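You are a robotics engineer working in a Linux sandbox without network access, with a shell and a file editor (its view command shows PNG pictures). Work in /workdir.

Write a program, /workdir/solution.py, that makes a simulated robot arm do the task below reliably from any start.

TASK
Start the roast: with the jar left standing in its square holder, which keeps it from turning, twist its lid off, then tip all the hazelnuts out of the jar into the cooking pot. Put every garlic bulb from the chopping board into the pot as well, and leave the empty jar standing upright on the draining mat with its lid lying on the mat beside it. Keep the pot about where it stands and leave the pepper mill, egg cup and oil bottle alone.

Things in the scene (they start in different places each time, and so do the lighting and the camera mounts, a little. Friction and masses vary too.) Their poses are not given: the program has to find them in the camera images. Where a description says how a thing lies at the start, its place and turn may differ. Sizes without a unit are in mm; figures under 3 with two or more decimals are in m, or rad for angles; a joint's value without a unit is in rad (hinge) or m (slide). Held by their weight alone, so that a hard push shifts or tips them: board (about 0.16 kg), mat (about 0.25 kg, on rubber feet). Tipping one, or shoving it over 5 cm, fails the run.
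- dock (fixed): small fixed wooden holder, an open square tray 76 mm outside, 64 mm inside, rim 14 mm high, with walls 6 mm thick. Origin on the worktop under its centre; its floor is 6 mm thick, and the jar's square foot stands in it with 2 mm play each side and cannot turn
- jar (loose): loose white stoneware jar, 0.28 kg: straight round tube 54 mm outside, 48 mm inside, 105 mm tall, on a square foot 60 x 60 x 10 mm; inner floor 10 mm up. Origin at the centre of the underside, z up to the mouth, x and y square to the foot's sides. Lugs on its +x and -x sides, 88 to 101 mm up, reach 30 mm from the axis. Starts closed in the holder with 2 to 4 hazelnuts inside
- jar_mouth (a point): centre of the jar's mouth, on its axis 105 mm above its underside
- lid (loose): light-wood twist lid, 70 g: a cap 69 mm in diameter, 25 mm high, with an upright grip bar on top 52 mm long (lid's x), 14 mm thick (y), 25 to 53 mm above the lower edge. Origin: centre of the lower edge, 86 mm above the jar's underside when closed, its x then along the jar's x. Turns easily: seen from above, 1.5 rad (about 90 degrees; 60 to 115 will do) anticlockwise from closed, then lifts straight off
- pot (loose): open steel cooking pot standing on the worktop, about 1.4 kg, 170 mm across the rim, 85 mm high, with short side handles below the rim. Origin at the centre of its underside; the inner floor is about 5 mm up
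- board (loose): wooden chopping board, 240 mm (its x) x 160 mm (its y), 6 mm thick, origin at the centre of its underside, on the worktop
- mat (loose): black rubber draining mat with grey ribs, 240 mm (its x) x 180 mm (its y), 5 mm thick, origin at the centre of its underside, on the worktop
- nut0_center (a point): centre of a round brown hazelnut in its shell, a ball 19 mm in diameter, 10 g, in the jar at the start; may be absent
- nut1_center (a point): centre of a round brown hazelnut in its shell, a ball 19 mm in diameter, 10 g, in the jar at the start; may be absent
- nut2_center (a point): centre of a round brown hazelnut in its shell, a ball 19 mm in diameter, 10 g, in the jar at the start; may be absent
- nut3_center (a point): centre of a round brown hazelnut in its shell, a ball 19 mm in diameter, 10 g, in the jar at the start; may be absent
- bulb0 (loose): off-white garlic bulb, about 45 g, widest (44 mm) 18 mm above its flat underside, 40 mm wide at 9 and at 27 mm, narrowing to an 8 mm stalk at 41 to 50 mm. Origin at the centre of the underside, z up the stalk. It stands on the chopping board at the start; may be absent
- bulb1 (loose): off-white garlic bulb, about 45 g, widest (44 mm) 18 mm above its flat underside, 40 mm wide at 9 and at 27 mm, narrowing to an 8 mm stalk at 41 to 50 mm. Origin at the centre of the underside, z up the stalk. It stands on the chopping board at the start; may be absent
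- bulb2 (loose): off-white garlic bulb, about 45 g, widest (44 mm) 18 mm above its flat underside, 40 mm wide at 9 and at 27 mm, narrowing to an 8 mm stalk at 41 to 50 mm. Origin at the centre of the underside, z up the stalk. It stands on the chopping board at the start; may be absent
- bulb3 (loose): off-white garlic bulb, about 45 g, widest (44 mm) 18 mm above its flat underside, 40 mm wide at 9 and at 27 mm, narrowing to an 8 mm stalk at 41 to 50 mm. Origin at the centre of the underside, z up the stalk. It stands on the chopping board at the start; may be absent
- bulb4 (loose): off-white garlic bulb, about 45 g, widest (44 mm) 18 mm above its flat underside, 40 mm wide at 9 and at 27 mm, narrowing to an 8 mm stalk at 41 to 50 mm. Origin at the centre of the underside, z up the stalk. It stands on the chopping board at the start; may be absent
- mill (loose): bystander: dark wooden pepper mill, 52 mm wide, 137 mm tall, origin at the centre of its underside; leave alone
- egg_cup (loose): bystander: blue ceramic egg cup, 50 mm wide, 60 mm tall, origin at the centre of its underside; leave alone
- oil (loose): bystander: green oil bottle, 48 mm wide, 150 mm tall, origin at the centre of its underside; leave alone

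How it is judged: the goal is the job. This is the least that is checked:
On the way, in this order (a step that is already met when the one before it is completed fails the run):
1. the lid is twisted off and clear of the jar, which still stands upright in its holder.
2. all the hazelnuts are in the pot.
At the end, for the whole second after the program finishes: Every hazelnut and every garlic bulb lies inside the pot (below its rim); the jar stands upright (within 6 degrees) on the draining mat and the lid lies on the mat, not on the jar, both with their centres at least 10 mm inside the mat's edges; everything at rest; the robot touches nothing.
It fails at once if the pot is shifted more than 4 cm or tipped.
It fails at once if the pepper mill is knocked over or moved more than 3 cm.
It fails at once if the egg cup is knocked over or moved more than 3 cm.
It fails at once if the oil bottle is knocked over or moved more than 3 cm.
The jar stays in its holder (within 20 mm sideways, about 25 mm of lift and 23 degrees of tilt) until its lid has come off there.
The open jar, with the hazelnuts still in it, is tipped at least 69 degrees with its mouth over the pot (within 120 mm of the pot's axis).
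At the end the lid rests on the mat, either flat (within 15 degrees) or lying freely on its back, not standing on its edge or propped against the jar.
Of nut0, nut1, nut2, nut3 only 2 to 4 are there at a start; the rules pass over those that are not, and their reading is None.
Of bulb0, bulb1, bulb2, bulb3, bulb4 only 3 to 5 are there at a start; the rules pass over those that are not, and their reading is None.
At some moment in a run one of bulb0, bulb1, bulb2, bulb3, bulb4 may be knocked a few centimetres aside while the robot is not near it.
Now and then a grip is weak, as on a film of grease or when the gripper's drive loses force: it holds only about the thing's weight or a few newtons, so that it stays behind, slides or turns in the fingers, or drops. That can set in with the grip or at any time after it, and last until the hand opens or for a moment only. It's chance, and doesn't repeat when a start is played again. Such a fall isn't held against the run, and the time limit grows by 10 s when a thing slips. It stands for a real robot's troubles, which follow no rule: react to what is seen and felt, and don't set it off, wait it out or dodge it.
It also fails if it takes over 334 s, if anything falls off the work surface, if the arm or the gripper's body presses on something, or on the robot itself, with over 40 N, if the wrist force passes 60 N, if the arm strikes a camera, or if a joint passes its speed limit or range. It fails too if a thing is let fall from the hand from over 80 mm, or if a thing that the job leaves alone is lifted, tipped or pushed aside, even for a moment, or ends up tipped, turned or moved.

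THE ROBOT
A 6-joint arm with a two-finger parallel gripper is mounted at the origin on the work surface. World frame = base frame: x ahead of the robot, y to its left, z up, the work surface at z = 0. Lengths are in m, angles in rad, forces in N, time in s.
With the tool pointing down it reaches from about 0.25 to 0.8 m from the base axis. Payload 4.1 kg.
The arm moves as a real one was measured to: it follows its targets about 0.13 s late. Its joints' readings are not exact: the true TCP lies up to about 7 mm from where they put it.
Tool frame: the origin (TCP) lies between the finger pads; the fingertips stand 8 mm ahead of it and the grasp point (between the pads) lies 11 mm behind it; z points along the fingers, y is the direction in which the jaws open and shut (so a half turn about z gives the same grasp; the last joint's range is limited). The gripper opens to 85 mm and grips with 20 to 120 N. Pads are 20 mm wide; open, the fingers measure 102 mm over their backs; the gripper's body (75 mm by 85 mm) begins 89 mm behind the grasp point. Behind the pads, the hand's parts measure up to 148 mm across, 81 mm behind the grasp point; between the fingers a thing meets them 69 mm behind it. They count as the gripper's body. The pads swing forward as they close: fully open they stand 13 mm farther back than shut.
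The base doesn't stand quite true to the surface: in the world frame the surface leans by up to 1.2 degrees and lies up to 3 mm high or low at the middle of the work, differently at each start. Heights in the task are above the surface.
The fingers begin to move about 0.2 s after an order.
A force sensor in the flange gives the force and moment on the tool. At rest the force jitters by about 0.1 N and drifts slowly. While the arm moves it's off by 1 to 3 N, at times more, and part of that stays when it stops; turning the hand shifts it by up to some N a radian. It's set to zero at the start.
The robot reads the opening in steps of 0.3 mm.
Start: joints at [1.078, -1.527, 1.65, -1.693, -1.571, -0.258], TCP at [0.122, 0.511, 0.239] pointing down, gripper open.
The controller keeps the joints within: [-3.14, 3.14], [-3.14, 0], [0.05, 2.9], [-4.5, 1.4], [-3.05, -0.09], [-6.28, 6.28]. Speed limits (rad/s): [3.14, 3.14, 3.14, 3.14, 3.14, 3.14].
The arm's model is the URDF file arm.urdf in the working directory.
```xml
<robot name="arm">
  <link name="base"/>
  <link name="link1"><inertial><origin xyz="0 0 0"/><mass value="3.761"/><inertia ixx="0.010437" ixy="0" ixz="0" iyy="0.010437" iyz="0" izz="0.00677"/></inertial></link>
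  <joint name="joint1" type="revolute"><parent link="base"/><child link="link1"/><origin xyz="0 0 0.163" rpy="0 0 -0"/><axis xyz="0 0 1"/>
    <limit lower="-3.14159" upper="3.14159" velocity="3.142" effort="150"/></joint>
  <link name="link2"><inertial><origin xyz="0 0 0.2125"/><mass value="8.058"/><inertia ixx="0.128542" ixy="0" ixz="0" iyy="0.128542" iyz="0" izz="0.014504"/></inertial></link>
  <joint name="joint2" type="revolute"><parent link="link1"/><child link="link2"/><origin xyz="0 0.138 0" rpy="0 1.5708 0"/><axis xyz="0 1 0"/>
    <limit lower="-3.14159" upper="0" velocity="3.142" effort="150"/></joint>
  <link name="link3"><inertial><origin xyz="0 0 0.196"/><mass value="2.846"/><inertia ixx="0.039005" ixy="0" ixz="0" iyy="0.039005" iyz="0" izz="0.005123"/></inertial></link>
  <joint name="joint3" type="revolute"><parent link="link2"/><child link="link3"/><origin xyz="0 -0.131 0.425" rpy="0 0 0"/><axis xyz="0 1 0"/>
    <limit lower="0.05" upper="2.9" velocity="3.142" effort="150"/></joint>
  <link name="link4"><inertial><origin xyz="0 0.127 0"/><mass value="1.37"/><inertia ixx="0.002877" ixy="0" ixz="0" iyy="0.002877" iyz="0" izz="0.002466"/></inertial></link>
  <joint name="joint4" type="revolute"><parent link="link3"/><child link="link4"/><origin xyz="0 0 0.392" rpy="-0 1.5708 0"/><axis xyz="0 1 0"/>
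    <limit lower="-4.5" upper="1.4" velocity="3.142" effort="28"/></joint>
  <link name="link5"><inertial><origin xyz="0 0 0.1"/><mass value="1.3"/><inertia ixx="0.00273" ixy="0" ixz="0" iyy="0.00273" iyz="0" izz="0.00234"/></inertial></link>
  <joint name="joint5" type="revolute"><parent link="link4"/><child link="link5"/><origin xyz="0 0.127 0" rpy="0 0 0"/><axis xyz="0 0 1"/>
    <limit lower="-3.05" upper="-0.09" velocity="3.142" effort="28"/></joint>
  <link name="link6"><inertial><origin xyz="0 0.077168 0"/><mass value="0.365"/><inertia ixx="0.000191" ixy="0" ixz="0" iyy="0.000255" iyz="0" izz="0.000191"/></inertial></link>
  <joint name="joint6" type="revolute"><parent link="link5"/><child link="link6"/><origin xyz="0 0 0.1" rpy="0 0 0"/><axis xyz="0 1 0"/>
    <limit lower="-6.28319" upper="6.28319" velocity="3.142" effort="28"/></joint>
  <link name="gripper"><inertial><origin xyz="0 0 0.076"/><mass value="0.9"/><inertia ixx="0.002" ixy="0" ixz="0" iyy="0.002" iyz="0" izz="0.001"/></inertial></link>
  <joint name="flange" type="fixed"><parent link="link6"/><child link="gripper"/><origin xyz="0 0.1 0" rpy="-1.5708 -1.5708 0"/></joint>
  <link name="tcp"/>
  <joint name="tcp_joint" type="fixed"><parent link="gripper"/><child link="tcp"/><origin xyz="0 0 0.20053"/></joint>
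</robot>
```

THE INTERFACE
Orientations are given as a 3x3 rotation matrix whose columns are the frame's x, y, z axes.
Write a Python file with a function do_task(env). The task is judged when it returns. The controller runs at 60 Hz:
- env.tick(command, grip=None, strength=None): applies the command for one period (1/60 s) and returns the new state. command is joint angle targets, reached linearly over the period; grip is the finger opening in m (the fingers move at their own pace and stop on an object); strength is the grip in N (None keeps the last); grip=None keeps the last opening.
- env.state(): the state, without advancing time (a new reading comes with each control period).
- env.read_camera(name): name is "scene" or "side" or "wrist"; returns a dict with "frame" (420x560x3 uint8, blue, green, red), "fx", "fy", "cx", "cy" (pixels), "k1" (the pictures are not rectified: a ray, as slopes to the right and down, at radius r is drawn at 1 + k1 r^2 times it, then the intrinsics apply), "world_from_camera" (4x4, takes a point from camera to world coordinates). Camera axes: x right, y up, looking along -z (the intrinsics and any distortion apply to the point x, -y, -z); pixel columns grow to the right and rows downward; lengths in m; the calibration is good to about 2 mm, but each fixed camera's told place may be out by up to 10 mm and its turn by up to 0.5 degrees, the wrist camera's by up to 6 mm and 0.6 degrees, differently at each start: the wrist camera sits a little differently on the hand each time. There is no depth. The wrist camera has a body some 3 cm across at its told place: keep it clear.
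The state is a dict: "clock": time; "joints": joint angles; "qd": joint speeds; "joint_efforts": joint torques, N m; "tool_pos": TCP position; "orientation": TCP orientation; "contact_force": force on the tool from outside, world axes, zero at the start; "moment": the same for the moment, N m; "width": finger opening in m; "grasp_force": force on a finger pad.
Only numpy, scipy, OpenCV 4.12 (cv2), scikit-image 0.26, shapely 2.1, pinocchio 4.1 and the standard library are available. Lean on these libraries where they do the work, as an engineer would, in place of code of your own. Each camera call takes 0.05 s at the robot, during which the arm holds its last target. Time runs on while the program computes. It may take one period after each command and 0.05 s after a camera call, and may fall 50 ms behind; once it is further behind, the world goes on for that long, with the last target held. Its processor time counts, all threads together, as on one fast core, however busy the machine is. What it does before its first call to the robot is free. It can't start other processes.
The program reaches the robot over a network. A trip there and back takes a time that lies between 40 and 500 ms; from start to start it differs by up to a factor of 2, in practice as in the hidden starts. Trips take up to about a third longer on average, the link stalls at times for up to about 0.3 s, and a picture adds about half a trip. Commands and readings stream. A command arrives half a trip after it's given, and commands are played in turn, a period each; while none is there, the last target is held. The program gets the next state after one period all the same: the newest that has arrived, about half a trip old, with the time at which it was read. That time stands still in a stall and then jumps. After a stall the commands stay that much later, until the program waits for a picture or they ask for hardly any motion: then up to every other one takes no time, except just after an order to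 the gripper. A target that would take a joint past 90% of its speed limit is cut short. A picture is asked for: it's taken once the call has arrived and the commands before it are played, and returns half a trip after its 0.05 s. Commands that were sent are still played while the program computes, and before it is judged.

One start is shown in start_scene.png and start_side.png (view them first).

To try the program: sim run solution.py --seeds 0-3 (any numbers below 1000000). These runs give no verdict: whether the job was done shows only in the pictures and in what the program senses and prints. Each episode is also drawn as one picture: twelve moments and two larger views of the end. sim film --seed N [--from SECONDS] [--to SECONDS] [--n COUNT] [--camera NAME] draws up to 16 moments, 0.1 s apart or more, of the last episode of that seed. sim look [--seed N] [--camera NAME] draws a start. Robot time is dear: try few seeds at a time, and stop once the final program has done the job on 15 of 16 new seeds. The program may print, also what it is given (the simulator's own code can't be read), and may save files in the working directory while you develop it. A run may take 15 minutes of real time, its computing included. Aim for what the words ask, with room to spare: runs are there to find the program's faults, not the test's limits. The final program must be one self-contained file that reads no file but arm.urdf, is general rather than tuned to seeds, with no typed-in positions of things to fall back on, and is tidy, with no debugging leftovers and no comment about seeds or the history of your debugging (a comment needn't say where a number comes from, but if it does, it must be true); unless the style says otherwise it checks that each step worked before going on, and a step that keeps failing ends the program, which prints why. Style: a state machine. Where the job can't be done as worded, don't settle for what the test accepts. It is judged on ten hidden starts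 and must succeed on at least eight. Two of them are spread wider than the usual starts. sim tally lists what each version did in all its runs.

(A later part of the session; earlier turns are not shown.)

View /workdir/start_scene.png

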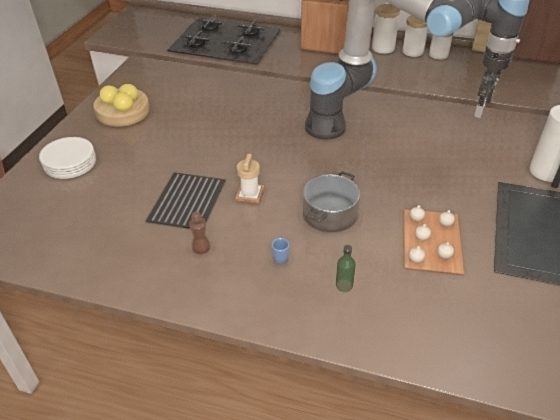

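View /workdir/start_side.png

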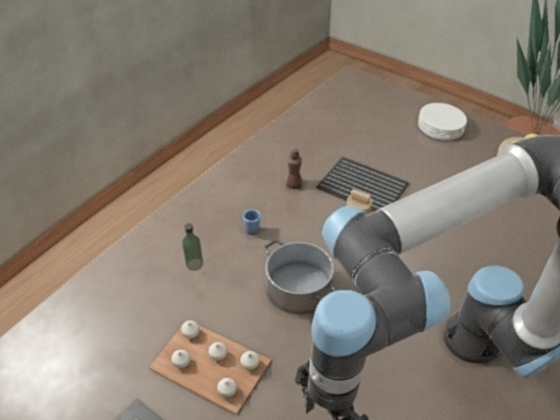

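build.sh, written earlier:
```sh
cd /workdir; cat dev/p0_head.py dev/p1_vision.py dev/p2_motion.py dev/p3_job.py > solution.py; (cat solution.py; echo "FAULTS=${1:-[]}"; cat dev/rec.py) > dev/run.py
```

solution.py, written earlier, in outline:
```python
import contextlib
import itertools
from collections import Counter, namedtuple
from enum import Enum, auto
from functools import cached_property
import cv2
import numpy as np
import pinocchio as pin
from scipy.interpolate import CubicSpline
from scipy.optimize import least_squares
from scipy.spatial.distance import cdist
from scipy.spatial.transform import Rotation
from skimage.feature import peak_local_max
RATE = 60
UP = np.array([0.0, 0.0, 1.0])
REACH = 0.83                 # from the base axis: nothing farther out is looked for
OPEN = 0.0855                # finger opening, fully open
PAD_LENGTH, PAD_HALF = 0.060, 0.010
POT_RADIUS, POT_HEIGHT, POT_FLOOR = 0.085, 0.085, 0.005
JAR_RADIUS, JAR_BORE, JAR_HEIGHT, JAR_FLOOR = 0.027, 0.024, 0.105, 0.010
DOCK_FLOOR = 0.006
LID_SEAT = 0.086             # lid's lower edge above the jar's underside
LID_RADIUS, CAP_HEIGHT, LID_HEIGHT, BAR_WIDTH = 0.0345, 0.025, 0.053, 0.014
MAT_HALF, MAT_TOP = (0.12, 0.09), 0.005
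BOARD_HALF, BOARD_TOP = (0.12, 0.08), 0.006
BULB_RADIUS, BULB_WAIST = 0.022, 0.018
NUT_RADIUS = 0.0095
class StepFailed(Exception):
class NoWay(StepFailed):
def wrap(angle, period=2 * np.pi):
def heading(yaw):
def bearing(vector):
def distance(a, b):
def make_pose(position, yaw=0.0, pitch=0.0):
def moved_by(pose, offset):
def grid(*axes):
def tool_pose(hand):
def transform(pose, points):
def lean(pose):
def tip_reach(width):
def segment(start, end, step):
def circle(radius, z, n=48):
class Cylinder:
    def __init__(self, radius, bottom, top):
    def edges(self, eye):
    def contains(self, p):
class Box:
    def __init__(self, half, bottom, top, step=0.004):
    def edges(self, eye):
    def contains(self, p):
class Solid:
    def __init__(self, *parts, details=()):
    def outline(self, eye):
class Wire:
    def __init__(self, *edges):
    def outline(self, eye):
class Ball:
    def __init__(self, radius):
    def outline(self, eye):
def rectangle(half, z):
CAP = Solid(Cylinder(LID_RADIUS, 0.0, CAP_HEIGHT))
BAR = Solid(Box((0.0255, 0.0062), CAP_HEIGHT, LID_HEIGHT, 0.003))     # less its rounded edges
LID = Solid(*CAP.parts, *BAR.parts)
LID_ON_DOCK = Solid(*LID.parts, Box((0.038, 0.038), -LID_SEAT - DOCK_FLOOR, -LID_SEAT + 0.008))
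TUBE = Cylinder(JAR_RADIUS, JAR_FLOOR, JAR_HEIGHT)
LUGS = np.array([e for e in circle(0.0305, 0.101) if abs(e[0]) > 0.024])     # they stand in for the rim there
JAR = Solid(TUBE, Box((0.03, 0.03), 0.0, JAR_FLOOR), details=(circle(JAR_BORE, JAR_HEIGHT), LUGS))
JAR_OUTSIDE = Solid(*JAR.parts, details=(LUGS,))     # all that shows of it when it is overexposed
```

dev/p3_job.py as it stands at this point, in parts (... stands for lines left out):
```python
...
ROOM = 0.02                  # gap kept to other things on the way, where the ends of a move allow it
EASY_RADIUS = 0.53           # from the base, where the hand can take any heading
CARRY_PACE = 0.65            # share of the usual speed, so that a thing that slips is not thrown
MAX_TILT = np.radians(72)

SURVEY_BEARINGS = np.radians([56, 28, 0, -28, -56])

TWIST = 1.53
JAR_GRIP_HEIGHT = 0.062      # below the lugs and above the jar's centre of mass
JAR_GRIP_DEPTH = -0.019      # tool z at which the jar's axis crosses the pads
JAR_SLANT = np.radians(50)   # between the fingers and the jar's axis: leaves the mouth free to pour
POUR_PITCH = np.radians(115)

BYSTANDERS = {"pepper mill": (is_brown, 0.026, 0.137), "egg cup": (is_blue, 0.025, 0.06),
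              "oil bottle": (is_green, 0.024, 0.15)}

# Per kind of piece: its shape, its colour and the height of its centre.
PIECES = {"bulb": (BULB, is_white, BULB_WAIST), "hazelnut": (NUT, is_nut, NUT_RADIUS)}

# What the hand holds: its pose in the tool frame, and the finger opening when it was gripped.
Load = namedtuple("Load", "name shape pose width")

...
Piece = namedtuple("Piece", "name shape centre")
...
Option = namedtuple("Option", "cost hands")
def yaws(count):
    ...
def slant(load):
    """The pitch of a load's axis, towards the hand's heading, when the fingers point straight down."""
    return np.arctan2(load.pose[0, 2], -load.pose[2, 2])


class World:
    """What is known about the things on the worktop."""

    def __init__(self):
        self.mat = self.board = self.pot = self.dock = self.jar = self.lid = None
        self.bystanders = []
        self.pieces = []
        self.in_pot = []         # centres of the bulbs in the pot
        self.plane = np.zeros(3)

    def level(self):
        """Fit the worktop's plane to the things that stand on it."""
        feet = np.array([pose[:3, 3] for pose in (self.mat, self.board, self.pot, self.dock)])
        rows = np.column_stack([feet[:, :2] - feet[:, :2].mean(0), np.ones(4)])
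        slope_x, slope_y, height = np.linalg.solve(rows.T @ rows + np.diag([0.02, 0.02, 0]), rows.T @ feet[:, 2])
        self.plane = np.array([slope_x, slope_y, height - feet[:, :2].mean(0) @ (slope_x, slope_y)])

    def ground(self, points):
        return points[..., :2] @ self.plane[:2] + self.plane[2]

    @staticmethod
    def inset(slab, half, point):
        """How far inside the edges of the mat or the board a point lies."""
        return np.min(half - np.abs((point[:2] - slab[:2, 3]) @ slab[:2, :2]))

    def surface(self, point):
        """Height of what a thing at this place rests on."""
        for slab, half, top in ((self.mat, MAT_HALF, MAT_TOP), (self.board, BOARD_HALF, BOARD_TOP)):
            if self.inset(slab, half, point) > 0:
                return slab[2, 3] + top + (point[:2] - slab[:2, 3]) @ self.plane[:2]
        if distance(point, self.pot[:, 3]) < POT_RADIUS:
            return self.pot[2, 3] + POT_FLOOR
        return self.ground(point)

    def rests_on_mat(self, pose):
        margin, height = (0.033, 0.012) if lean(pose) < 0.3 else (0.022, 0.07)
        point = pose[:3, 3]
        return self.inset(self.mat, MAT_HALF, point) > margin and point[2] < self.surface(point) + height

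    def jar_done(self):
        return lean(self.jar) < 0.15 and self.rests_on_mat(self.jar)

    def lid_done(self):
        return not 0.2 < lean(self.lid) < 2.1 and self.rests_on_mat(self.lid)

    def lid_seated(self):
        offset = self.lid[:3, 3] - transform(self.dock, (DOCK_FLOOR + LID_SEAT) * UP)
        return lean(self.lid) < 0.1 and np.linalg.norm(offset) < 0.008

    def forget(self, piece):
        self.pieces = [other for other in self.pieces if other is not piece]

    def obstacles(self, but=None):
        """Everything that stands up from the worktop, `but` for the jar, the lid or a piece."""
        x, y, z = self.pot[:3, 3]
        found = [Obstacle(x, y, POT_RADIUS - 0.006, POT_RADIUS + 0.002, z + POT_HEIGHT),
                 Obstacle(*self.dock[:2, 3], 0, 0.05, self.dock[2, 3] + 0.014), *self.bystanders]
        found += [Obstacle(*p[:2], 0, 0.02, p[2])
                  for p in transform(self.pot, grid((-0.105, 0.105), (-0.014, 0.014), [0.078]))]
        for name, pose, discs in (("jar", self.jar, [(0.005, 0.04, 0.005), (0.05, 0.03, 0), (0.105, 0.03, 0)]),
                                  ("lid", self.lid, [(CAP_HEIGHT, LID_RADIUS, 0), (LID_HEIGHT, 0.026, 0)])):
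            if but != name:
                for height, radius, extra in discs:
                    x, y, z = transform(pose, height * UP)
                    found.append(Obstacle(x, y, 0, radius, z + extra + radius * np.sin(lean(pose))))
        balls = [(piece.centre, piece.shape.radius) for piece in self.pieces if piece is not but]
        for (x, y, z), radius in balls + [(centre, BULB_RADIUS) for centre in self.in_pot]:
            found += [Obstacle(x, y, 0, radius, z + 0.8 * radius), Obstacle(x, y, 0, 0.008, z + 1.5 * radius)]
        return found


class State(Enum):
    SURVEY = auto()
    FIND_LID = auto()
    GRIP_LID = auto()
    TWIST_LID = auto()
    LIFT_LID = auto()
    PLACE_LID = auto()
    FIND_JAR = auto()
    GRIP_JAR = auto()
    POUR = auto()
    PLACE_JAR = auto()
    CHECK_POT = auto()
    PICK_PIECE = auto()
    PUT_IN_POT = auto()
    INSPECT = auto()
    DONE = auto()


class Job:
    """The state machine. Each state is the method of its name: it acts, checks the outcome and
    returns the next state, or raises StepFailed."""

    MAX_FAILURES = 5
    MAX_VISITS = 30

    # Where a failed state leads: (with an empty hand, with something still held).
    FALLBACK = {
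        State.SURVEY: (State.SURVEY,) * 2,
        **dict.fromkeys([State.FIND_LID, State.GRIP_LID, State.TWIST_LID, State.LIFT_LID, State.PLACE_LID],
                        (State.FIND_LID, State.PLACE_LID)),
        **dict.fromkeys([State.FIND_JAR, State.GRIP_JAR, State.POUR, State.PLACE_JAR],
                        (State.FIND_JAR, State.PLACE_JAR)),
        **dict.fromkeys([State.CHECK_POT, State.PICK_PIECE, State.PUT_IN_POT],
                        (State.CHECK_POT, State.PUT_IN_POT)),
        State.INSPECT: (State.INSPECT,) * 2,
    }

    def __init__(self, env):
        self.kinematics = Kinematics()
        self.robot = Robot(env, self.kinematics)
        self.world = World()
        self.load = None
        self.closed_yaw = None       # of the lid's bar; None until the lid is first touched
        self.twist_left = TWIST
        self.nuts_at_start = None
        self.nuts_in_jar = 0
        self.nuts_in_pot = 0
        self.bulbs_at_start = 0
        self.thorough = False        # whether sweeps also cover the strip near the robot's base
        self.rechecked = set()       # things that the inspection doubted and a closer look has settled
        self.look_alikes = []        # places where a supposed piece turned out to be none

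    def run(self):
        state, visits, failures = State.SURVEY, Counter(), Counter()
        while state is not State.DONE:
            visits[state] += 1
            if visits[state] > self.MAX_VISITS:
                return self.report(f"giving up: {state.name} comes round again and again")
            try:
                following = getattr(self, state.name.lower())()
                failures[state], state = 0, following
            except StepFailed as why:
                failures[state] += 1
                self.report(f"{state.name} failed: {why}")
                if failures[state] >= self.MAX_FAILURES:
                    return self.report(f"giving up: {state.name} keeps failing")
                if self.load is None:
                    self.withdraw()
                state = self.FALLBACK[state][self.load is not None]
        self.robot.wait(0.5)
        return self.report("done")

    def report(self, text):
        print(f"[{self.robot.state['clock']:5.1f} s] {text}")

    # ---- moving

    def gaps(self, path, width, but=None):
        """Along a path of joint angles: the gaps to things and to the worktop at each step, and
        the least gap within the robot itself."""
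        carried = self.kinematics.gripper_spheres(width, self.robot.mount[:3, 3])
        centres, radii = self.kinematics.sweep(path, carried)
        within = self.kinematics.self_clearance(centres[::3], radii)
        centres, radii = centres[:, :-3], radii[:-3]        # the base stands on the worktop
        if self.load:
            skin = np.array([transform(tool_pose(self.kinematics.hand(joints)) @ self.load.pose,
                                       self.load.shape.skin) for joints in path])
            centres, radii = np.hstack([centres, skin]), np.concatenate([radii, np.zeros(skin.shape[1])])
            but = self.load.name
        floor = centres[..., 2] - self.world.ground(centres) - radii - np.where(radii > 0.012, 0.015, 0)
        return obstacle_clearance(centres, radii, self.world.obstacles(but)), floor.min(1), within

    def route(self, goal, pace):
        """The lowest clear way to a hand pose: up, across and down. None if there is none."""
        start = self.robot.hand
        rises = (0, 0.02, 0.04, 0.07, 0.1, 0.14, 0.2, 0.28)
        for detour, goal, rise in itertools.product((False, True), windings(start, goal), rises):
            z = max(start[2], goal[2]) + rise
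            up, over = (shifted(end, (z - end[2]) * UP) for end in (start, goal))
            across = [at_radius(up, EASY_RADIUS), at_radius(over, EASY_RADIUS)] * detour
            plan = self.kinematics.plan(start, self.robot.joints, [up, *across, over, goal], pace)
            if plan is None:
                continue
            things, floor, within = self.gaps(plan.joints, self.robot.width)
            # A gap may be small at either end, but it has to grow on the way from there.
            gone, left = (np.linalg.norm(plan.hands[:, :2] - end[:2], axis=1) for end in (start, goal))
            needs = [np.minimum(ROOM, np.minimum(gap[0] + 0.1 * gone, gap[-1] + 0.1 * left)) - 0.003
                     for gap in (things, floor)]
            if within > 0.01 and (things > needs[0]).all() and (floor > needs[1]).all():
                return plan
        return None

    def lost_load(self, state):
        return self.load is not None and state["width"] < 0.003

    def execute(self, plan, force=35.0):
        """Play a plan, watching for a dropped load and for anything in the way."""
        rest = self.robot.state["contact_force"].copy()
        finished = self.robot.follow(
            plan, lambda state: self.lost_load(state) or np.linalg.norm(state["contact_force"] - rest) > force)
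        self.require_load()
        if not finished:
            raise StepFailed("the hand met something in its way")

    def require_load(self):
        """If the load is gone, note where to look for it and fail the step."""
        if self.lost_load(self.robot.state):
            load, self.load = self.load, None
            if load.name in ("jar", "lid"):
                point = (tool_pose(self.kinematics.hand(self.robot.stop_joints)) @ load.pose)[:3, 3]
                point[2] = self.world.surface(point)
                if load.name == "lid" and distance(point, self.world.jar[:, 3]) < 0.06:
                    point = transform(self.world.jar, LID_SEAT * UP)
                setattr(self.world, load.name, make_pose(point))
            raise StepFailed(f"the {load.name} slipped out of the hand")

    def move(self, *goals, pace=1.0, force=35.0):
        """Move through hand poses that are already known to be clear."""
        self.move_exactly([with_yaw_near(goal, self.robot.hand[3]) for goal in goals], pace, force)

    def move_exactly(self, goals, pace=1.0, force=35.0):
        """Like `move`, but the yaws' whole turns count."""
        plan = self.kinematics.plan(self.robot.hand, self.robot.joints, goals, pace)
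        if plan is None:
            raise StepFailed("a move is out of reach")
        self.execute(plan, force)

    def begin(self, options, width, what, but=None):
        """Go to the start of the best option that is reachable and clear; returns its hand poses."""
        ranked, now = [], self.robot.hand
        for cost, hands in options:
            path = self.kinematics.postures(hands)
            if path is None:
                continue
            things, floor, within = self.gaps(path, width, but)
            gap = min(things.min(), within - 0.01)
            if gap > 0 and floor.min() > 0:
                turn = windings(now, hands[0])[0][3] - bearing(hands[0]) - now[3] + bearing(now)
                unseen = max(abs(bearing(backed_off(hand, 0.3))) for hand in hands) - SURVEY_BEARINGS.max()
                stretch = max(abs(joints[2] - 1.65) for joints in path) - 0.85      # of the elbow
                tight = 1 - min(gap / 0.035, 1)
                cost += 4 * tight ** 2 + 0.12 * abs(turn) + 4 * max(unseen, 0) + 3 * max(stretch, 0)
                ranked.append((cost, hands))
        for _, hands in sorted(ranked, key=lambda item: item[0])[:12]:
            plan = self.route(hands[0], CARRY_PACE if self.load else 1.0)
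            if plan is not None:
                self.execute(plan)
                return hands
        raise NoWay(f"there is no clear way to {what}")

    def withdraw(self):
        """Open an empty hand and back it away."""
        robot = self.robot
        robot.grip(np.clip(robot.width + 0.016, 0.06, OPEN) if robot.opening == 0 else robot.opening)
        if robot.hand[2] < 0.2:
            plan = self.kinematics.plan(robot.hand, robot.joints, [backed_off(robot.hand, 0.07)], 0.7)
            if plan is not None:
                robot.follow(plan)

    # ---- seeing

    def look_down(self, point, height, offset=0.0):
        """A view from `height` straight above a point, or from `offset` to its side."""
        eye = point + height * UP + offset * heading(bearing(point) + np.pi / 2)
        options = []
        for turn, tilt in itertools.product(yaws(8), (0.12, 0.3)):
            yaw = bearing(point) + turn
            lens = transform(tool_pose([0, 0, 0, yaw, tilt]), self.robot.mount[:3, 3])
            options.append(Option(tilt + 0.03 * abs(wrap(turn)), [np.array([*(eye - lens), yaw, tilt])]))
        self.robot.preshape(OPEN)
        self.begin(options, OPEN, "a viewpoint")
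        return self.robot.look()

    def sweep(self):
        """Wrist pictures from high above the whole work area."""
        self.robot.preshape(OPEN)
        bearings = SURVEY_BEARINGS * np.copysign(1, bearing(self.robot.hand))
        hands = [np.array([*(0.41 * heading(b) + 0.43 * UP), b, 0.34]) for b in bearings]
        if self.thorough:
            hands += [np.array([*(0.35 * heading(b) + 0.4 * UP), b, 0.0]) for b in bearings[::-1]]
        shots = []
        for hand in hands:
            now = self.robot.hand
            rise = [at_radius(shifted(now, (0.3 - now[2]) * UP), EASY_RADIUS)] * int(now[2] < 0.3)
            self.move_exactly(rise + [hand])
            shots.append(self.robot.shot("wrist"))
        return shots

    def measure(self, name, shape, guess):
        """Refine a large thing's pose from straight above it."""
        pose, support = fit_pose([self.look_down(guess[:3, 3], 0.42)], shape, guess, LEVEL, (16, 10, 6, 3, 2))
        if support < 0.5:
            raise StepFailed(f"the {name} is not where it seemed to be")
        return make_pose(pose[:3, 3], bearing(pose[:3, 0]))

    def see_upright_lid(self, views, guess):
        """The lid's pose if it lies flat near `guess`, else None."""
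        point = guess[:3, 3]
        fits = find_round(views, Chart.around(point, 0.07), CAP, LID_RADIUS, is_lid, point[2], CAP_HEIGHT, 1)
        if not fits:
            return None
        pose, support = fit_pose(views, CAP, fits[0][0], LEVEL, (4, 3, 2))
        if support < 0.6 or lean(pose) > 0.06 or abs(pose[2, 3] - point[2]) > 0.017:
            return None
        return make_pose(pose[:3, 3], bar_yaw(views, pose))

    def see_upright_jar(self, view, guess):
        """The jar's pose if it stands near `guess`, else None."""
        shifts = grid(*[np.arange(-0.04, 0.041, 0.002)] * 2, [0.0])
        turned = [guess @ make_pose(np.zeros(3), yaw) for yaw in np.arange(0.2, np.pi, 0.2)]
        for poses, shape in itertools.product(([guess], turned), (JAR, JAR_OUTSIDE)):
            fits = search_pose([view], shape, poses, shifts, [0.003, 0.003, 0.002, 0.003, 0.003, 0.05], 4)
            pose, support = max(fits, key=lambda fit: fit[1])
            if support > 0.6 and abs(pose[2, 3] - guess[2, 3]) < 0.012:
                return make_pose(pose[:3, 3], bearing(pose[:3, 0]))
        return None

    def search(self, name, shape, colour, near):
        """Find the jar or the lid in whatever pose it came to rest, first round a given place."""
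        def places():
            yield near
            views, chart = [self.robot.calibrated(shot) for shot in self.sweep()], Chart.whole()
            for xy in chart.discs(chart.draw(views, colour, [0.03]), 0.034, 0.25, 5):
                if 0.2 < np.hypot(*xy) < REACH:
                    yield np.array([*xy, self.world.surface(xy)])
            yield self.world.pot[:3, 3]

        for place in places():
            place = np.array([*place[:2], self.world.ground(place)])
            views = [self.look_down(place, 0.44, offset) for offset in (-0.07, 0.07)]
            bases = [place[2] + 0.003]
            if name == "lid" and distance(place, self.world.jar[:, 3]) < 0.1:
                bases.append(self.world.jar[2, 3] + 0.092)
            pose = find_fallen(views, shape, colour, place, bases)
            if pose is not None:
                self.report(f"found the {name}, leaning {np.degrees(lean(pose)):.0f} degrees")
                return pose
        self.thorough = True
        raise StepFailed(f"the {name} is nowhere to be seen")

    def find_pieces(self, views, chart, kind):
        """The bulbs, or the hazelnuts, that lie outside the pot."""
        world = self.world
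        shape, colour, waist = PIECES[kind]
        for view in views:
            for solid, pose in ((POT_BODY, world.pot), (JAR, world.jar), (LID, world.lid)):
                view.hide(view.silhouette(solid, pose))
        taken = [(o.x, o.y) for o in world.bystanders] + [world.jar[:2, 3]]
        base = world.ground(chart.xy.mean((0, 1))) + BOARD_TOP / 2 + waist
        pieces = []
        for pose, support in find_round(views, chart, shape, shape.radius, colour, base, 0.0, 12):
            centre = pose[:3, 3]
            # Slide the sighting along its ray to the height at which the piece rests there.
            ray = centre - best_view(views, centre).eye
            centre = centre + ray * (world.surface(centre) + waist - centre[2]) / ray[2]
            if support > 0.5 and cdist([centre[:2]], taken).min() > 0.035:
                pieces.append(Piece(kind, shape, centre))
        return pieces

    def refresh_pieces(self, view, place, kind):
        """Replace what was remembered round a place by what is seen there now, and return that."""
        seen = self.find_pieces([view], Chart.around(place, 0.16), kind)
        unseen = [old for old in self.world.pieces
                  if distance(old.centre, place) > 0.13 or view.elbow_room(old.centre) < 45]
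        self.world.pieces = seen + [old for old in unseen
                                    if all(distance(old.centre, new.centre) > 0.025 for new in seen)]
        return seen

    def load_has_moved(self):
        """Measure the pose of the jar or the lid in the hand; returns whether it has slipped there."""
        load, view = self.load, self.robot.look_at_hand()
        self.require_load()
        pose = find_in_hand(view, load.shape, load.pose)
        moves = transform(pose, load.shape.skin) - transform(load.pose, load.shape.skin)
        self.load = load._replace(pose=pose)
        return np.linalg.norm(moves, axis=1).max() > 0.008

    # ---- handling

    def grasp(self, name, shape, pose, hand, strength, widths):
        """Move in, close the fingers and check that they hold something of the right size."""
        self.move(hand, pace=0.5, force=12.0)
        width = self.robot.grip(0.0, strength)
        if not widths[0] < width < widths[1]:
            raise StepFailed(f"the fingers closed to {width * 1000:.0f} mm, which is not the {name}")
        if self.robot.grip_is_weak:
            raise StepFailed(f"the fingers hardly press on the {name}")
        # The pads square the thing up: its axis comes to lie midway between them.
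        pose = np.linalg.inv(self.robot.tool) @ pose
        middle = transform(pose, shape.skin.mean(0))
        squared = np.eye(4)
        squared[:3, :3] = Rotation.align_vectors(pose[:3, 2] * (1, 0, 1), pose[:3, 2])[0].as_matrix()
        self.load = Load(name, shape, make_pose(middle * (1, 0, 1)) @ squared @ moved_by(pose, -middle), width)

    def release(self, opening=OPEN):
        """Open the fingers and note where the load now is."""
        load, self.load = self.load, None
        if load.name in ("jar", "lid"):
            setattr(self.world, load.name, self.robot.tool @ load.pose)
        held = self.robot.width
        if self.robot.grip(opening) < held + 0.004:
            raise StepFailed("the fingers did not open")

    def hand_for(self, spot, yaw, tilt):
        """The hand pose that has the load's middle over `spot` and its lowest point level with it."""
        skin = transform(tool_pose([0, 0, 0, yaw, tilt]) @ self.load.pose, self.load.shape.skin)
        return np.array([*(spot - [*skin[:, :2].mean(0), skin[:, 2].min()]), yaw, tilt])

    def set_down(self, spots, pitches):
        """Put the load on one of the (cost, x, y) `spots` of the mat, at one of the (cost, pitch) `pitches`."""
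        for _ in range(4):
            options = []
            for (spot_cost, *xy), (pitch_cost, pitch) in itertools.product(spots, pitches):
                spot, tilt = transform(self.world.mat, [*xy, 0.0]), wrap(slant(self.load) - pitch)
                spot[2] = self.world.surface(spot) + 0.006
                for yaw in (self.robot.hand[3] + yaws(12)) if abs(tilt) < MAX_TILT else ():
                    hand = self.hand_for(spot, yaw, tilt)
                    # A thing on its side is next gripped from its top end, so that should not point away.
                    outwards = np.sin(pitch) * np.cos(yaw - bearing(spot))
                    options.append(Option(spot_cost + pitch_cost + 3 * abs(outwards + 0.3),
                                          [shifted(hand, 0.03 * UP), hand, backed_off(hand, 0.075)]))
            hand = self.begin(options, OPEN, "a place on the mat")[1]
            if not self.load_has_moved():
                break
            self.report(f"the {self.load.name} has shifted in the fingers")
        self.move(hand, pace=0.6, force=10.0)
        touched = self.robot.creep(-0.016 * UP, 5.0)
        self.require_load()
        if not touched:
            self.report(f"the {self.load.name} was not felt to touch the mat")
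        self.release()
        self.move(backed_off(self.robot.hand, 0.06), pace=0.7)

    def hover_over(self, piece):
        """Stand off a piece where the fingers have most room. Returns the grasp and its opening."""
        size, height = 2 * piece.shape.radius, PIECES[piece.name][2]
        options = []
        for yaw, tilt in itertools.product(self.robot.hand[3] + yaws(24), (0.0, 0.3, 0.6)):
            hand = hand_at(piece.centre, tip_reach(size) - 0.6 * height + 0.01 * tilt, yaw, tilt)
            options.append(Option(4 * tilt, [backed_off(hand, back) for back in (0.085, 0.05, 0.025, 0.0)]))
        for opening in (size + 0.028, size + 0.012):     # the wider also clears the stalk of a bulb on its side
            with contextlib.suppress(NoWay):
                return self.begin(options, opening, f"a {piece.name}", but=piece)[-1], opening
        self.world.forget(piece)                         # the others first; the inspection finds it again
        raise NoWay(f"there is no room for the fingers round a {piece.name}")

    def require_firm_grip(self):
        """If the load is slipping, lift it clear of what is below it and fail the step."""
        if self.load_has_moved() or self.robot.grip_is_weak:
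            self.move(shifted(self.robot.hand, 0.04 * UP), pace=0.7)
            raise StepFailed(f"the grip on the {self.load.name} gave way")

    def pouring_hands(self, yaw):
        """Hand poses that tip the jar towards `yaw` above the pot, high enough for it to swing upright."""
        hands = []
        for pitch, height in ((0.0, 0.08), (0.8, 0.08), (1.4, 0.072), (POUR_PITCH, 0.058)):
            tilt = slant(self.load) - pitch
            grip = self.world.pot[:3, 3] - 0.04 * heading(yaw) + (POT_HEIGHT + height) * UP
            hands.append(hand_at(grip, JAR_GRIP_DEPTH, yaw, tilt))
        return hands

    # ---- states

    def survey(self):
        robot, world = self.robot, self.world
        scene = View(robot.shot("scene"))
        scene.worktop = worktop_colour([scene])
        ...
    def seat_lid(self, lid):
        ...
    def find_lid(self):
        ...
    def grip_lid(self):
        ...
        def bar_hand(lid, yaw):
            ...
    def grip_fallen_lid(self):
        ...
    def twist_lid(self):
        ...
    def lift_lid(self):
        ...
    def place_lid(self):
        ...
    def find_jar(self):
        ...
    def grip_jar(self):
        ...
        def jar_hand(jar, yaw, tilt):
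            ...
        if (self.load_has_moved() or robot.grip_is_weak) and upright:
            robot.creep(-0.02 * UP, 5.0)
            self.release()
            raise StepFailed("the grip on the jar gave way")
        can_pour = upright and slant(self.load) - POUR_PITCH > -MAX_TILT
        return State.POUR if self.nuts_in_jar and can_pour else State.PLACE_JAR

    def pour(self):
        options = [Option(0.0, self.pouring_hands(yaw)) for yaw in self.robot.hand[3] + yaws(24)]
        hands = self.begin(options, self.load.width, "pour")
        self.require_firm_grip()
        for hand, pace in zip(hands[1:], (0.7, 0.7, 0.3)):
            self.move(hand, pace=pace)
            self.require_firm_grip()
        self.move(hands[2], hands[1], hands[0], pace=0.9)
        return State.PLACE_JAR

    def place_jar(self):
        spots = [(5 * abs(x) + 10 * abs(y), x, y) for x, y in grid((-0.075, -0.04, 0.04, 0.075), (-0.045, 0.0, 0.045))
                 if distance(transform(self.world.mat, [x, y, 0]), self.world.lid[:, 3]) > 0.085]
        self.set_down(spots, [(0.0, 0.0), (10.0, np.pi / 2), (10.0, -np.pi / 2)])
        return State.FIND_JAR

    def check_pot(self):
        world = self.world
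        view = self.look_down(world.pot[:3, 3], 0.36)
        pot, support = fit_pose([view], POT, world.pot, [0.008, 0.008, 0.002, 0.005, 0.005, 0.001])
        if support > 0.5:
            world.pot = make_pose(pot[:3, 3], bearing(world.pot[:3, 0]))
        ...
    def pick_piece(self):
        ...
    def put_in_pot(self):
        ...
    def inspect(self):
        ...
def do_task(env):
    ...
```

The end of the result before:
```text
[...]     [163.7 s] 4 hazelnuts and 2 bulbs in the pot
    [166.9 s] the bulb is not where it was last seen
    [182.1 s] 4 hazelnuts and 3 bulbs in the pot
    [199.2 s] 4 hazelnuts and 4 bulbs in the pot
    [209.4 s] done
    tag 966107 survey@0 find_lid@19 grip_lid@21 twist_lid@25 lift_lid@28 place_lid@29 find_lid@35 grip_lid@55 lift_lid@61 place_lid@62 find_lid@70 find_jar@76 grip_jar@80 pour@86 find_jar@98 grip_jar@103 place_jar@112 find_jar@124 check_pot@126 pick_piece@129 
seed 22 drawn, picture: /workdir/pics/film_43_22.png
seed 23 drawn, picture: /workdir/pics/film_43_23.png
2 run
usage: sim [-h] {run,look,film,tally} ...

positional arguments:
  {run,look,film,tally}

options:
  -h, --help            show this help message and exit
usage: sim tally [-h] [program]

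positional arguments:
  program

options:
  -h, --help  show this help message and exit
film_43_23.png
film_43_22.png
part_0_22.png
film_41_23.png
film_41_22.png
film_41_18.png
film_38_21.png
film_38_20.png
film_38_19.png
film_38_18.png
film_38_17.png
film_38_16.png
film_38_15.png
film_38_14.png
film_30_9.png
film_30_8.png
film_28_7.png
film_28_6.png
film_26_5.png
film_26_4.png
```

```bash
cd /workdir; cat dev/mock.py | head -70; cat > dev/low.py <<'E'
import sys,pickle,glob; sys.path.insert(0,'.')
from solution import *
shots,log=pickle.load(open('dev/data/r_760958.pkl','rb'))
n,c,st=shots[0]
tool=np.eye(4);tool[:3,:3]=st['orientation'];tool[:3,3]=st['tool_pos']
mount=np.linalg.inv(tool)@View(c).pose; print(n,mount.round(3))
sph=Kinematics.gripper_spheres(0.054,mount[:3,3])
pot=[Obstacle(0,0,POT_RADIUS-.006,POT_RADIUS+.002,POT_HEIGHT)]
for spin in (0,np.pi/4):
  for back in (0.0,0.005,0.015):
    for pitch in (65,75,90,100,105,110,115):
        row=[]
        for z in (0.08,0.09,0.1,0.11,0.12):
            p=np.radians(pitch);g=np.array([-back,0,z])
            T=tool_pose(hand_at(g,JAR_GRIP_DEPTH,0,JAR_SLANT-p))
            J=make_pose(g,0,p)@make_pose(-JAR_GRIP_HEIGHT*UP,spin)
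            a=obstacle_clearance(transform(T,sph[:,:3])[None],sph[:,3],pot)[0]
            sk=transform(J,JAR.skin)
            b=obstacle_clearance(sk[None],np.zeros(len(sk)),pot)[0]
            nut=(make_pose(g,0,p)@np.array([0.0145,0,0.043,1]))
            row.append('h%3.0f j%3.0f fl%3.0f fall%3.0f'%(a*1e3,b*1e3,sk[:,2].min()*1e3-5,nut[2]*1e3-14.5))
        print(round(spin,1),back,pitch,' | '.join(row))
E
python dev/low.py
```

```text
"""Planner-only stress test: perfect perception, ideal arm."""
import sys,time,io,contextlib;sys.path.insert(0,'.')
import solution as S, numpy as np
from solution import *
from shapely.geometry import Point,box
from shapely import affinity
TOLD=np.array([[-0.0,-0.9712,-0.2381,0.0714],[1,0,0,-0.0136],[0,-0.2381,0.9712,-0.1808],[0,0,0,1]])
class R(Robot):
    def __init__(s,k):
        s.kinematics=k;s.joints=np.array([1.078,-1.527,1.65,-1.693,-1.571,-0.258]);s.hand=k.hand(s.joints);s.mount=TOLD;s.opening=OPEN;s.strength=40
        s.state=dict(clock=0,width=OPEN,contact_force=np.zeros(3),grasp_force=80);s.minq=9
    def follow(s,p,stop=None): s.joints=p.joints[-1];s.hand=s.kinematics.hand(s.joints);s.state['clock']+=p.times[-1]+.4;return True
    def creep(s,o,f): s.hand=shifted(s.hand,-.006*UP);s.joints=s.kinematics.solve(s.hand,s.joints);s.state['clock']+=3;return True
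    def grip(s,o,strength=None): s.opening=o;s.state['width']=o or s.w;s.state['clock']+=1;return s.width
    def preshape(s,o): s.opening=o;s.state['width']=o
    def shot(s,c): s.state['clock']+=.3
    def wait(s,t):pass
    def look(s): return V(s.tool@s.mount)
    def calibrated(s,x): return s.look()
class V:
    def __init__(s,p): s.eye=p[:3,3]
    def elbow_room(s,p): return 0
def layout(g):
    while True:
        out={};polys=[]
        for n,shape,rr,aa in (('mat',box(-.12,-.09,.12,.09),(.37,.72),52),('board',box(-.12,-.08,.12,.08),(.37,.72),52),('pot',Point(0,0).buffer(.085).union(box(-.12,-.025,.12,.025)),(.37,.74),55),('dock',box(-.038,-.038,.038,.038),(.36,.75),55))+tuple((k,Point(0,0).buffer(.026),(.62,.85),25) for k in BYSTANDERS):
            for _ in range(100):
                a=np.radians(g.uniform(-aa,aa));p=g.uniform(*rr)*heading(a);y=a+g.uniform(-.7,.7) if n in('mat','board') else g.uniform(0,6.28)
                P=affinity.translate(affinity.rotate(shape,y,use_radians=True,origin=(0,0)),*p[:2])
                if all(P.distance(Q)>(.045 if n in BYSTANDERS or n=='dock' else .02) for Q in polys):polys.append(P);out[n]=make_pose(p,y);break
        if len(out)==7:return out
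class J(Job):
    def __init__(s,seed):
        S.Robot=lambda e,k:R(k);super().__init__(None);s.g=np.random.default_rng(seed);s.poured=False;s.L=layout(s.g)
    def survey(s):
        s.sweep();w=s.world;L=s.L;w.mat,w.board,w.pot=L['mat'],L['board'],L['pot'];s.seat_lid(moved_by(L['dock'],.092*UP))
        w.bystanders=[Obstacle(*L[k][:2,3],0,r+.008,h+.005) for k,(c,r,h) in BYSTANDERS.items()];c=[]
        for _ in range(200):
            p=transform(w.board,[s.g.uniform(-.095,.095),s.g.uniform(-.055,.055),.024])
            if len(c)<5 and all(np.linalg.norm(p-q)>.066 for q in c):c.append(p)
        w.pieces=[Piece('bulb',BULB,p) for p in c]
        for n in('mat','board','pot'):s.look_down(L[n][:3,3],.42)
        return State.FIND_LID
    def see_upright_lid(s,v,g):return g
    def see_upright_jar(s,v,g):return g if lean(s.world.jar)<.15 else None
    def search(s,*a): return s.world.jar
    def load_has_moved(s):return False
    def grasp(s,name,*a): s.robot.w={'lid':.0116,'jar':.05,'bulb':.041}[name];s.last=a[1][:3,3];super().grasp(name,*a)
    def pour(s): r=super().pour();s.poured=True;return r
    def place_jar(s):
        if len(sys.argv)>3 and not hasattr(s,'dropped'):
            s.dropped=1;s.load=None;w=s.world;y=s.g.uniform(0,6.28)
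            c=w.pot[:3,3]+s.g.uniform(0,.015)*heading(s.g.uniform(0,6.28)) if sys.argv[3]=='pot' else transform(w.mat,[-.05*np.sign((w.lid[:3,3]-w.mat[:3,3])@w.mat[:3,0]),0,0])
            w.jar=make_pose(c+.034*UP-.05*heading(y),y,np.pi/2);raise StepFailed('drop')
        return super().place_jar()
    def pick_piece(s): s.keep=list(s.world.pieces);return super().pick_piece()
    def find_pieces(s,v,c,k): return s.keep
    def release(s,o=OPEN):
        if s.load.name=='bulb':s.inp=s.inp+[(s.robot.tool@s.load.pose)[:3,3]*[1,1,0]+.023*UP]
        super().release(o)
    inp=[]
    keep=[]
    def inspect(s): s.sweep();return State.DONE
S.best_yaw=lambda v,sh,p:p;S.search_pose=lambda v,sh,p,*a:[(p[0],1)];S.fit_pose=lambda v,sh,p,*a:(p,1)
for seed in range(int(sys.argv[1]),int(sys.argv[2])):
    j=J(seed);S.count_nuts=lambda v,f,r:3*(j.poured==(r>.05));S.bulbs_in_pot=lambda v,f:j.inp
    b=io.StringIO();t=time.time()
    with contextlib.redirect_stdout(b): j.run()
    bad=[l for l in b.getvalue().splitlines() if ('fail' in l or 'giving' in l) and 'drop' not in l]
    if bad or j.robot.state['clock']>215: print(seed,round(j.robot.state['clock']),round(time.time()-t,1),bad[:2],bad[-1:],{k:(round(float(np.hypot(*p[:2,3])),2),int(np.degrees(bearing(p[:3,3])))) for k,p in j.L.items()})
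wrist [[-0.    -0.971 -0.238  0.071]
 [ 1.    -0.     0.    -0.014]
 [-0.    -0.238  0.971 -0.181]
 [ 0.     0.     0.     1.   ]]
0 0.0 65 h 39 j  4 fl 22 fall 71 | h 41 j  7 fl 32 fall 81 | h 41 j 16 fl 42 fall 91 | h 42 j 25 fl 52 fall101 | h 45 j 26 fl 62 fall111
0 0.0 75 h 36 j  9 fl 30 fall 63 | h 40 j 19 fl 40 fall 73 | h 40 j 19 fl 50 fall 83 | h 42 j 19 fl 60 fall 93 | h 45 j 19 fl 70 fall103
0 0.0 90 h 29 j 10 fl 45 fall 51 | h 37 j 10 fl 55 fall 61 | h 39 j 10 fl 65 fall 71 | h 42 j 10 fl 75 fall 81 | h 45 j 11 fl 85 fall 91
0 0.0 100 h 20 j  6 fl 41 fall 44 | h 28 j  6 fl 51 fall 54 | h 37 j  6 fl 61 fall 64 | h 42 j  9 fl 71 fall 74 | h 45 j 17 fl 81 fall 84
0 0.0 105 h 14 j  5 fl 38 fall 40 | h 24 j  5 fl 48 fall 50 | h 33 j  5 fl 58 fall 60 | h 42 j 13 fl 68 fall 70 | h 45 j 23 fl 78 fall 80
0 0.0 110 h  6 j  4 fl 35 fall 37 | h 16 j  4 fl 45 fall 47 | h 26 j  9 fl 55 fall 57 | h 36 j 18 fl 65 fall 67 | h 45 j 28 fl 75 fall 77
0 0.0 115 h -1 j  4 fl 32 fall 34 | h  9 j  6 fl 42 fall 44 | h 18 j 15 fl 52 fall 54 | h 28 j 23 fl 62 fall 64 | h 38 j 32 fl 72 fall 74
0 0.005 65 h 39 j -1 fl 22 fall 71 | h 39 j  6 fl 32 fall 81 | h 39 j 16 fl 42 fall 91 | h 40 j 21 fl 52 fall101 | h 43 j 22 fl 62 fall111
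0 0.005 75 h 37 j  8 fl 30 fall 63 | h 38 j 14 fl 40 fall 73 | h 38 j 14 fl 50 fall 83 | h 40 j 14 fl 60 fall 93 | h 43 j 14 fl 70 fall103
0 0.005 90 h 31 j  6 fl 45 fall 51 | h 37 j  6 fl 55 fall 61 | h 37 j  6 fl 65 fall 71 | h 39 j  6 fl 75 fall 81 | h 44 j  8 fl 85 fall 91
0 0.005 100 h 21 j  2 fl 41 fall 44 | h 30 j  2 fl 51 fall 54 | h 37 j  2 fl 61 fall 64 | h 40 j  6 fl 71 fall 74 | h 44 j 16 fl 81 fall 84
0 0.005 105 h 14 j  0 fl 38 fall 40 | h 24 j  0 fl 48 fall 50 | h 34 j  2 fl 58 fall 60 | h 40 j 12 fl 68 fall 70 | h 43 j 22 fl 78 fall 80
0 0.005 110 h  6 j -0 fl 35 fall 37 | h 16 j -0 fl 45 fall 47 | h 26 j  8 fl 55 fall 57 | h 36 j 17 fl 65 fall 67 | h 43 j 26 fl 75 fall 77
0 0.005 115 h -2 j -1 fl 32 fall 34 | h  8 j  4 fl 42 fall 44 | h 18 j 12 fl 52 fall 54 | h 27 j 21 fl 62 fall 64 | h 37 j 31 fl 72 fall 74
0 0.015 65 h 34 j  0 fl 22 fall 71 | h 34 j  6 fl 32 fall 81 | h 34 j  9 fl 42 fall 91 | h 35 j 12 fl 52 fall101 | h 39 j 13 fl 62 fall111
0 0.015 75 h 32 j  5 fl 30 fall 63 | h 32 j  5 fl 40 fall 73 | h 32 j  5 fl 50 fall 83 | h 34 j  5 fl 60 fall 93 | h 38 j  5 fl 70 fall103
0 0.015 90 h 30 j -4 fl 45 fall 51 | h 30 j -4 fl 55 fall 61 | h 31 j -4 fl 65 fall 71 | h 33 j -4 fl 75 fall 81 | h 38 j  5 fl 85 fall 91
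0 0.015 100 h 22 j -0 fl 41 fall 44 | h 29 j -0 fl 51 fall 54 | h 30 j -0 fl 61 fall 64 | h 34 j  5 fl 71 fall 74 | h 39 j 15 fl 81 fall 84
0 0.015 105 h 14 j  0 fl 38 fall 40 | h 24 j  0 fl 48 fall 50 | h 30 j  0 fl 58 fall 60 | h 34 j  9 fl 68 fall 70 | h 38 j 19 fl 78 fall 80
0 0.015 110 h  6 j -1 fl 35 fall 37 | h 16 j -1 fl 45 fall 47 | h 26 j  5 fl 55 fall 57 | h 34 j 15 fl 65 fall 67 | h 38 j 25 fl 75 fall 77
0 0.015 115 h -3 j -2 fl 32 fall 34 | h  7 j -0 fl 42 fall 44 | h 17 j 10 fl 52 fall 54 | h 27 j 20 fl 62 fall 64 | h 37 j 30 fl 72 fall 74
0.8 0.0 65 h 39 j  9 fl 10 fall 71 | h 41 j  9 fl 20 fall 81 | h 41 j  9 fl 30 fall 91 | h 42 j  9 fl 40 fall101 | h 45 j 12 fl 50 fall111
0.8 0.0 75 h 36 j  6 fl 18 fall 63 | h 40 j  6 fl 28 fall 73 | h 40 j  6 fl 38 fall 83 | h 42 j 11 fl 48 fall 93 | h 45 j 20 fl 58 fall103
0.8 0.0 90 h 29 j  4 fl 33 fall 51 | h 37 j  6 fl 43 fall 61 | h 39 j 15 fl 53 fall 71 | h 42 j 17 fl 63 fall 81 | h 45 j 17 fl 73 fall 91
0.8 0.0 100 h 20 j  7 fl 42 fall 44 | h 28 j 11 fl 52 fall 54 | h 37 j 11 fl 62 fall 64 | h 42 j 11 fl 72 fall 74 | h 45 j 11 fl 82 fall 84
0.8 0.0 105 h 14 j  8 fl 39 fall 40 | h 24 j  8 fl 49 fall 50 | h 33 j  8 fl 59 fall 60 | h 42 j  8 fl 69 fall 70 | h 45 j 13 fl 79 fall 80
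0.8 0.0 110 h  6 j  6 fl 36 fall 37 | h 16 j  6 fl 46 fall 47 | h 26 j  6 fl 56 fall 57 | h 36 j  9 fl 66 fall 67 | h 45 j 17 fl 76 fall 77
0.8 0.0 115 h -1 j  5 fl 33 fall 34 | h  9 j  5 fl 43 fall 44 | h 18 j  6 fl 53 fall 54 | h 28 j 14 fl 63 fall 64 | h 38 j 23 fl 73 fall 74
0.8 0.005 65 h 39 j  5 fl 10 fall 71 | h 39 j  5 fl 20 fall 81 | h 39 j  5 fl 30 fall 91 | h 40 j  5 fl 40 fall101 | h 43 j 10 fl 50 fall111
0.8 0.005 75 h 37 j  1 fl 18 fall 63 | h 38 j  1 fl 28 fall 73 | h 38 j  1 fl 38 fall 83 | h 40 j  9 fl 48 fall 93 | h 43 j 19 fl 58 fall103
0.8 0.005 90 h 31 j -0 fl 33 fall 51 | h 37 j  5 fl 43 fall 61 | h 37 j 12 fl 53 fall 71 | h 39 j 12 fl 63 fall 81 | h 44 j 12 fl 73 fall 91
0.8 0.005 100 h 21 j  6 fl 42 fall 44 | h 30 j  6 fl 52 fall 54 | h 37 j  6 fl 62 fall 64 | h 40 j  6 fl 72 fall 74 | h 44 j  7 fl 82 fall 84
0.8 0.005 105 h 14 j  3 fl 39 fall 40 | h 24 j  3 fl 49 fall 50 | h 34 j  3 fl 59 fall 60 | h 40 j  3 fl 69 fall 70 | h 43 j 11 fl 79 fall 80
0.8 0.005 110 h  6 j  1 fl 36 fall 37 | h 16 j  1 fl 46 fall 47 | h 26 j  1 fl 56 fall 57 | h 36 j  6 fl 66 fall 67 | h 43 j 16 fl 76 fall 77
0.8 0.005 115 h -2 j -0 fl 33 fall 34 | h  8 j -0 fl 43 fall 44 | h 18 j  3 fl 53 fall 54 | h 27 j 12 fl 63 fall 64 | h 37 j 21 fl 73 fall 74
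0.8 0.015 65 h 34 j -4 fl 10 fall 71 | h 34 j -4 fl 20 fall 81 | h 34 j -4 fl 30 fall 91 | h 35 j -1 fl 40 fall101 | h 39 j  9 fl 50 fall111
0.8 0.015 75 h 32 j -1 fl 18 fall 63 | h 32 j -1 fl 28 fall 73 | h 32 j -1 fl 38 fall 83 | h 34 j  9 fl 48 fall 93 | h 38 j 15 fl 58 fall103
0.8 0.015 90 h 30 j -0 fl 33 fall 51 | h 30 j  2 fl 43 fall 61 | h 31 j  2 fl 53 fall 71 | h 33 j  2 fl 63 fall 81 | h 38 j  2 fl 73 fall 91
0.8 0.015 100 h 22 j -4 fl 42 fall 44 | h 29 j -4 fl 52 fall 54 | h 30 j -4 fl 62 fall 64 | h 34 j -4 fl 72 fall 74 | h 39 j  4 fl 82 fall 84
0.8 0.015 105 h 14 j -1 fl 39 fall 40 | h 24 j -1 fl 49 fall 50 | h 30 j -1 fl 59 fall 60 | h 34 j  0 fl 69 fall 70 | h 38 j  8 fl 79 fall 80
0.8 0.015 110 h  6 j  1 fl 36 fall 37 | h 16 j  1 fl 46 fall 47 | h 26 j  1 fl 56 fall 57 | h 34 j  3 fl 66 fall 67 | h 38 j 13 fl 76 fall 77
0.8 0.015 115 h -3 j -1 fl 33 fall 34 | h  7 j -1 fl 43 fall 44 | h 17 j -1 fl 53 fall 54 | h 27 j  9 fl 63 fall 64 | h 37 j 19 fl 73 fall 74
```

```bash
cd /workdir; python - <<'E'
def sub(f,a,b):
    s=open(f).read(); assert s.count(a)==1,(f,a,s.count(a)); open(f,'w').write(s.replace(a,b))
j='dev/p3_job.py'
s=open(j).read()
a=s.index("    def pouring_hands"); b=s.index("    # ---- states")
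s=s[:a]+'''    def pouring_hands(self, yaw, lift):
        """Hand poses that take the jar along POUR_PATH, `lift` higher, tipping it towards `yaw`."""
        middle = transform(self.load.pose, JAR_HEIGHT / 2 * UP)
        hands = []
        for pitch, height in POUR_PATH:
            hand = np.array([0, 0, 0, yaw, slant(self.load) - pitch])
            goal = transform(self.world.pot, (height + lift) * UP)
            hands.append(shifted(hand, goal - transform(tool_pose(hand), middle)))
        return hands

'''+s[b:]
a=s.index("    def pour(self)"); b=s.index("    def place_jar")
s=s[:a]+'''    def pour(self):
        lifts = (0.0, 0.03) if self.world.in_pot else (0.0,)
        options = [Option(100 * lift, self.pouring_hands(yaw, lift))
                   for yaw, lift in itertools.product(self.robot.hand[3] + yaws(24), lifts)]
        upright, leaning, lowered, tipped = self.begin(options, self.load.width, "pour")
        self.require_firm_grip()
        for hand in (leaning, lowered):
            self.move(hand, pace=0.6, force=15.0)
            self.require_firm_grip()
        self.move(tipped, pace=0.3, force=15.0)
        self.robot.wait(1.0)
        self.move(lowered, pace=0.7, force=15.0)
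        self.require_firm_grip()
        self.move(leaning, upright, pace=0.8, force=20.0)
        return State.PLACE_JAR

'''+s[b:]
open(j,'w').write(s)
sub(j,'''POUR_PITCH = np.radians(115)
''','''POUR_PITCH = np.radians(115)

# (pitch, height of the jar's middle): it dips into the pot before it tips, so the hazelnuts hardly fall.
POUR_PATH = ((0.0, 0.158), (0.75, 0.15), (1.3, 0.094), (POUR_PITCH, 0.102))
''')
E
sh dev/build.sh; cat > dev/low.py <<'E'
import sys; sys.path.insert(0,'.')
from solution import *
sph=Kinematics.gripper_spheres(0.054,np.array([.071,-.014,-.181]))
pot=[Obstacle(0,0,POT_RADIUS-.006,POT_RADIUS+.002,POT_HEIGHT)]
P=np.array(POUR_PATH)
for spin in (0,np.pi/8,np.pi/4):
  for u in np.linspace(0,3,13):
    p,z=[np.interp(u,range(4),P[:,k]) for k in (0,1)]
    J=make_pose([0,0,z],0,p)@make_pose(-JAR_HEIGHT/2*UP,spin)
    T=tool_pose(hand_at(transform(J,JAR_GRIP_HEIGHT*UP),JAR_GRIP_DEPTH,0,JAR_SLANT-p))
    sk=transform(J,JAR.skin)
    print(round(spin,1),round(np.degrees(p)),'h%3.0f j%3.0f low%3.0f fall%3.0f'%(1e3*obstacle_clearance(transform(T,sph[:,:3])[None],sph[:,3],pot)[0],1e3*obstacle_clearance(sk[None],np.zeros(len(sk)),pot)[0],sk[:,2].min()*1e3,(make_pose([0,0,z],0,p)@[.0145,0,.0525,1])[2]*1e3-14.5))
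E
python dev/low.py; for k in 0 1 2 3; do OMP_NUM_THREADS=1 python dev/mock.py $((k*50)) $((k*50+50)) & done; wait
```

```text
0 0 h 76 j 42 low106 fall196
0 11 h 73 j 39 low 99 fall190
0 21 h 71 j 39 low 94 fall183
0 32 h 69 j 42 low 92 fall174
0 43 h 66 j 46 low 91 fall164
0 51 h 55 j 42 low 80 fall143
0 59 h 47 j 37 low 69 fall122
0 67 h 42 j 28 low 60 fall101
0 74 h 41 j 21 low 51 fall 80
0 85 h 40 j 21 low 61 fall 72
0 95 h 36 j 17 low 67 fall 65
0 105 h 28 j 13 low 60 fall 58
0 115 h 19 j 17 low 55 fall 52
0.4 0 h 76 j 42 low106 fall196
0.4 11 h 73 j 39 low 97 fall190
0.4 21 h 71 j 37 low 91 fall183
0.4 32 h 69 j 38 low 87 fall174
0.4 43 h 66 j 37 low 85 fall164
0.4 51 h 55 j 30 low 72 fall143
0.4 59 h 47 j 25 low 61 fall122
0.4 67 h 42 j 21 low 51 fall101
0.4 74 h 41 j 16 low 42 fall 80
0.4 85 h 40 j 15 low 52 fall 72
0.4 95 h 36 j 13 low 62 fall 65
0.4 105 h 28 j 16 low 61 fall 58
0.4 115 h 19 j 13 low 56 fall 52
0.8 0 h 76 j 42 low106 fall196
0.8 11 h 73 j 39 low 97 fall190
0.8 21 h 71 j 38 low 90 fall183
0.8 32 h 69 j 36 low 85 fall174
0.8 43 h 66 j 35 low 83 fall164
0.8 51 h 55 j 27 low 70 fall143
0.8 59 h 47 j 20 low 58 fall122
0.8 67 h 42 j 15 low 48 fall101
0.8 74 h 41 j 13 low 39 fall 80
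0.8 85 h 40 j 13 low 49 fall 72
0.8 95 h 36 j 21 low 59 fall 65
0.8 105 h 28 j 17 low 61 fall 58
0.8 115 h 19 j 14 low 56 fall 52
87 169 1.5 ['[ 47.8 s] POUR failed: a move is out of reach'] ['[ 47.8 s] POUR failed: a move is out of reach'] {'mat': (0.64, 7), 'board': (0.69, -20), 'pot': (0.4, -49), 'dock': (0.4, -18), 'pepper mill': (0.8, 23), 'egg cup': (0.85, 5), 'oil bottle': (0.8, -6)}
```

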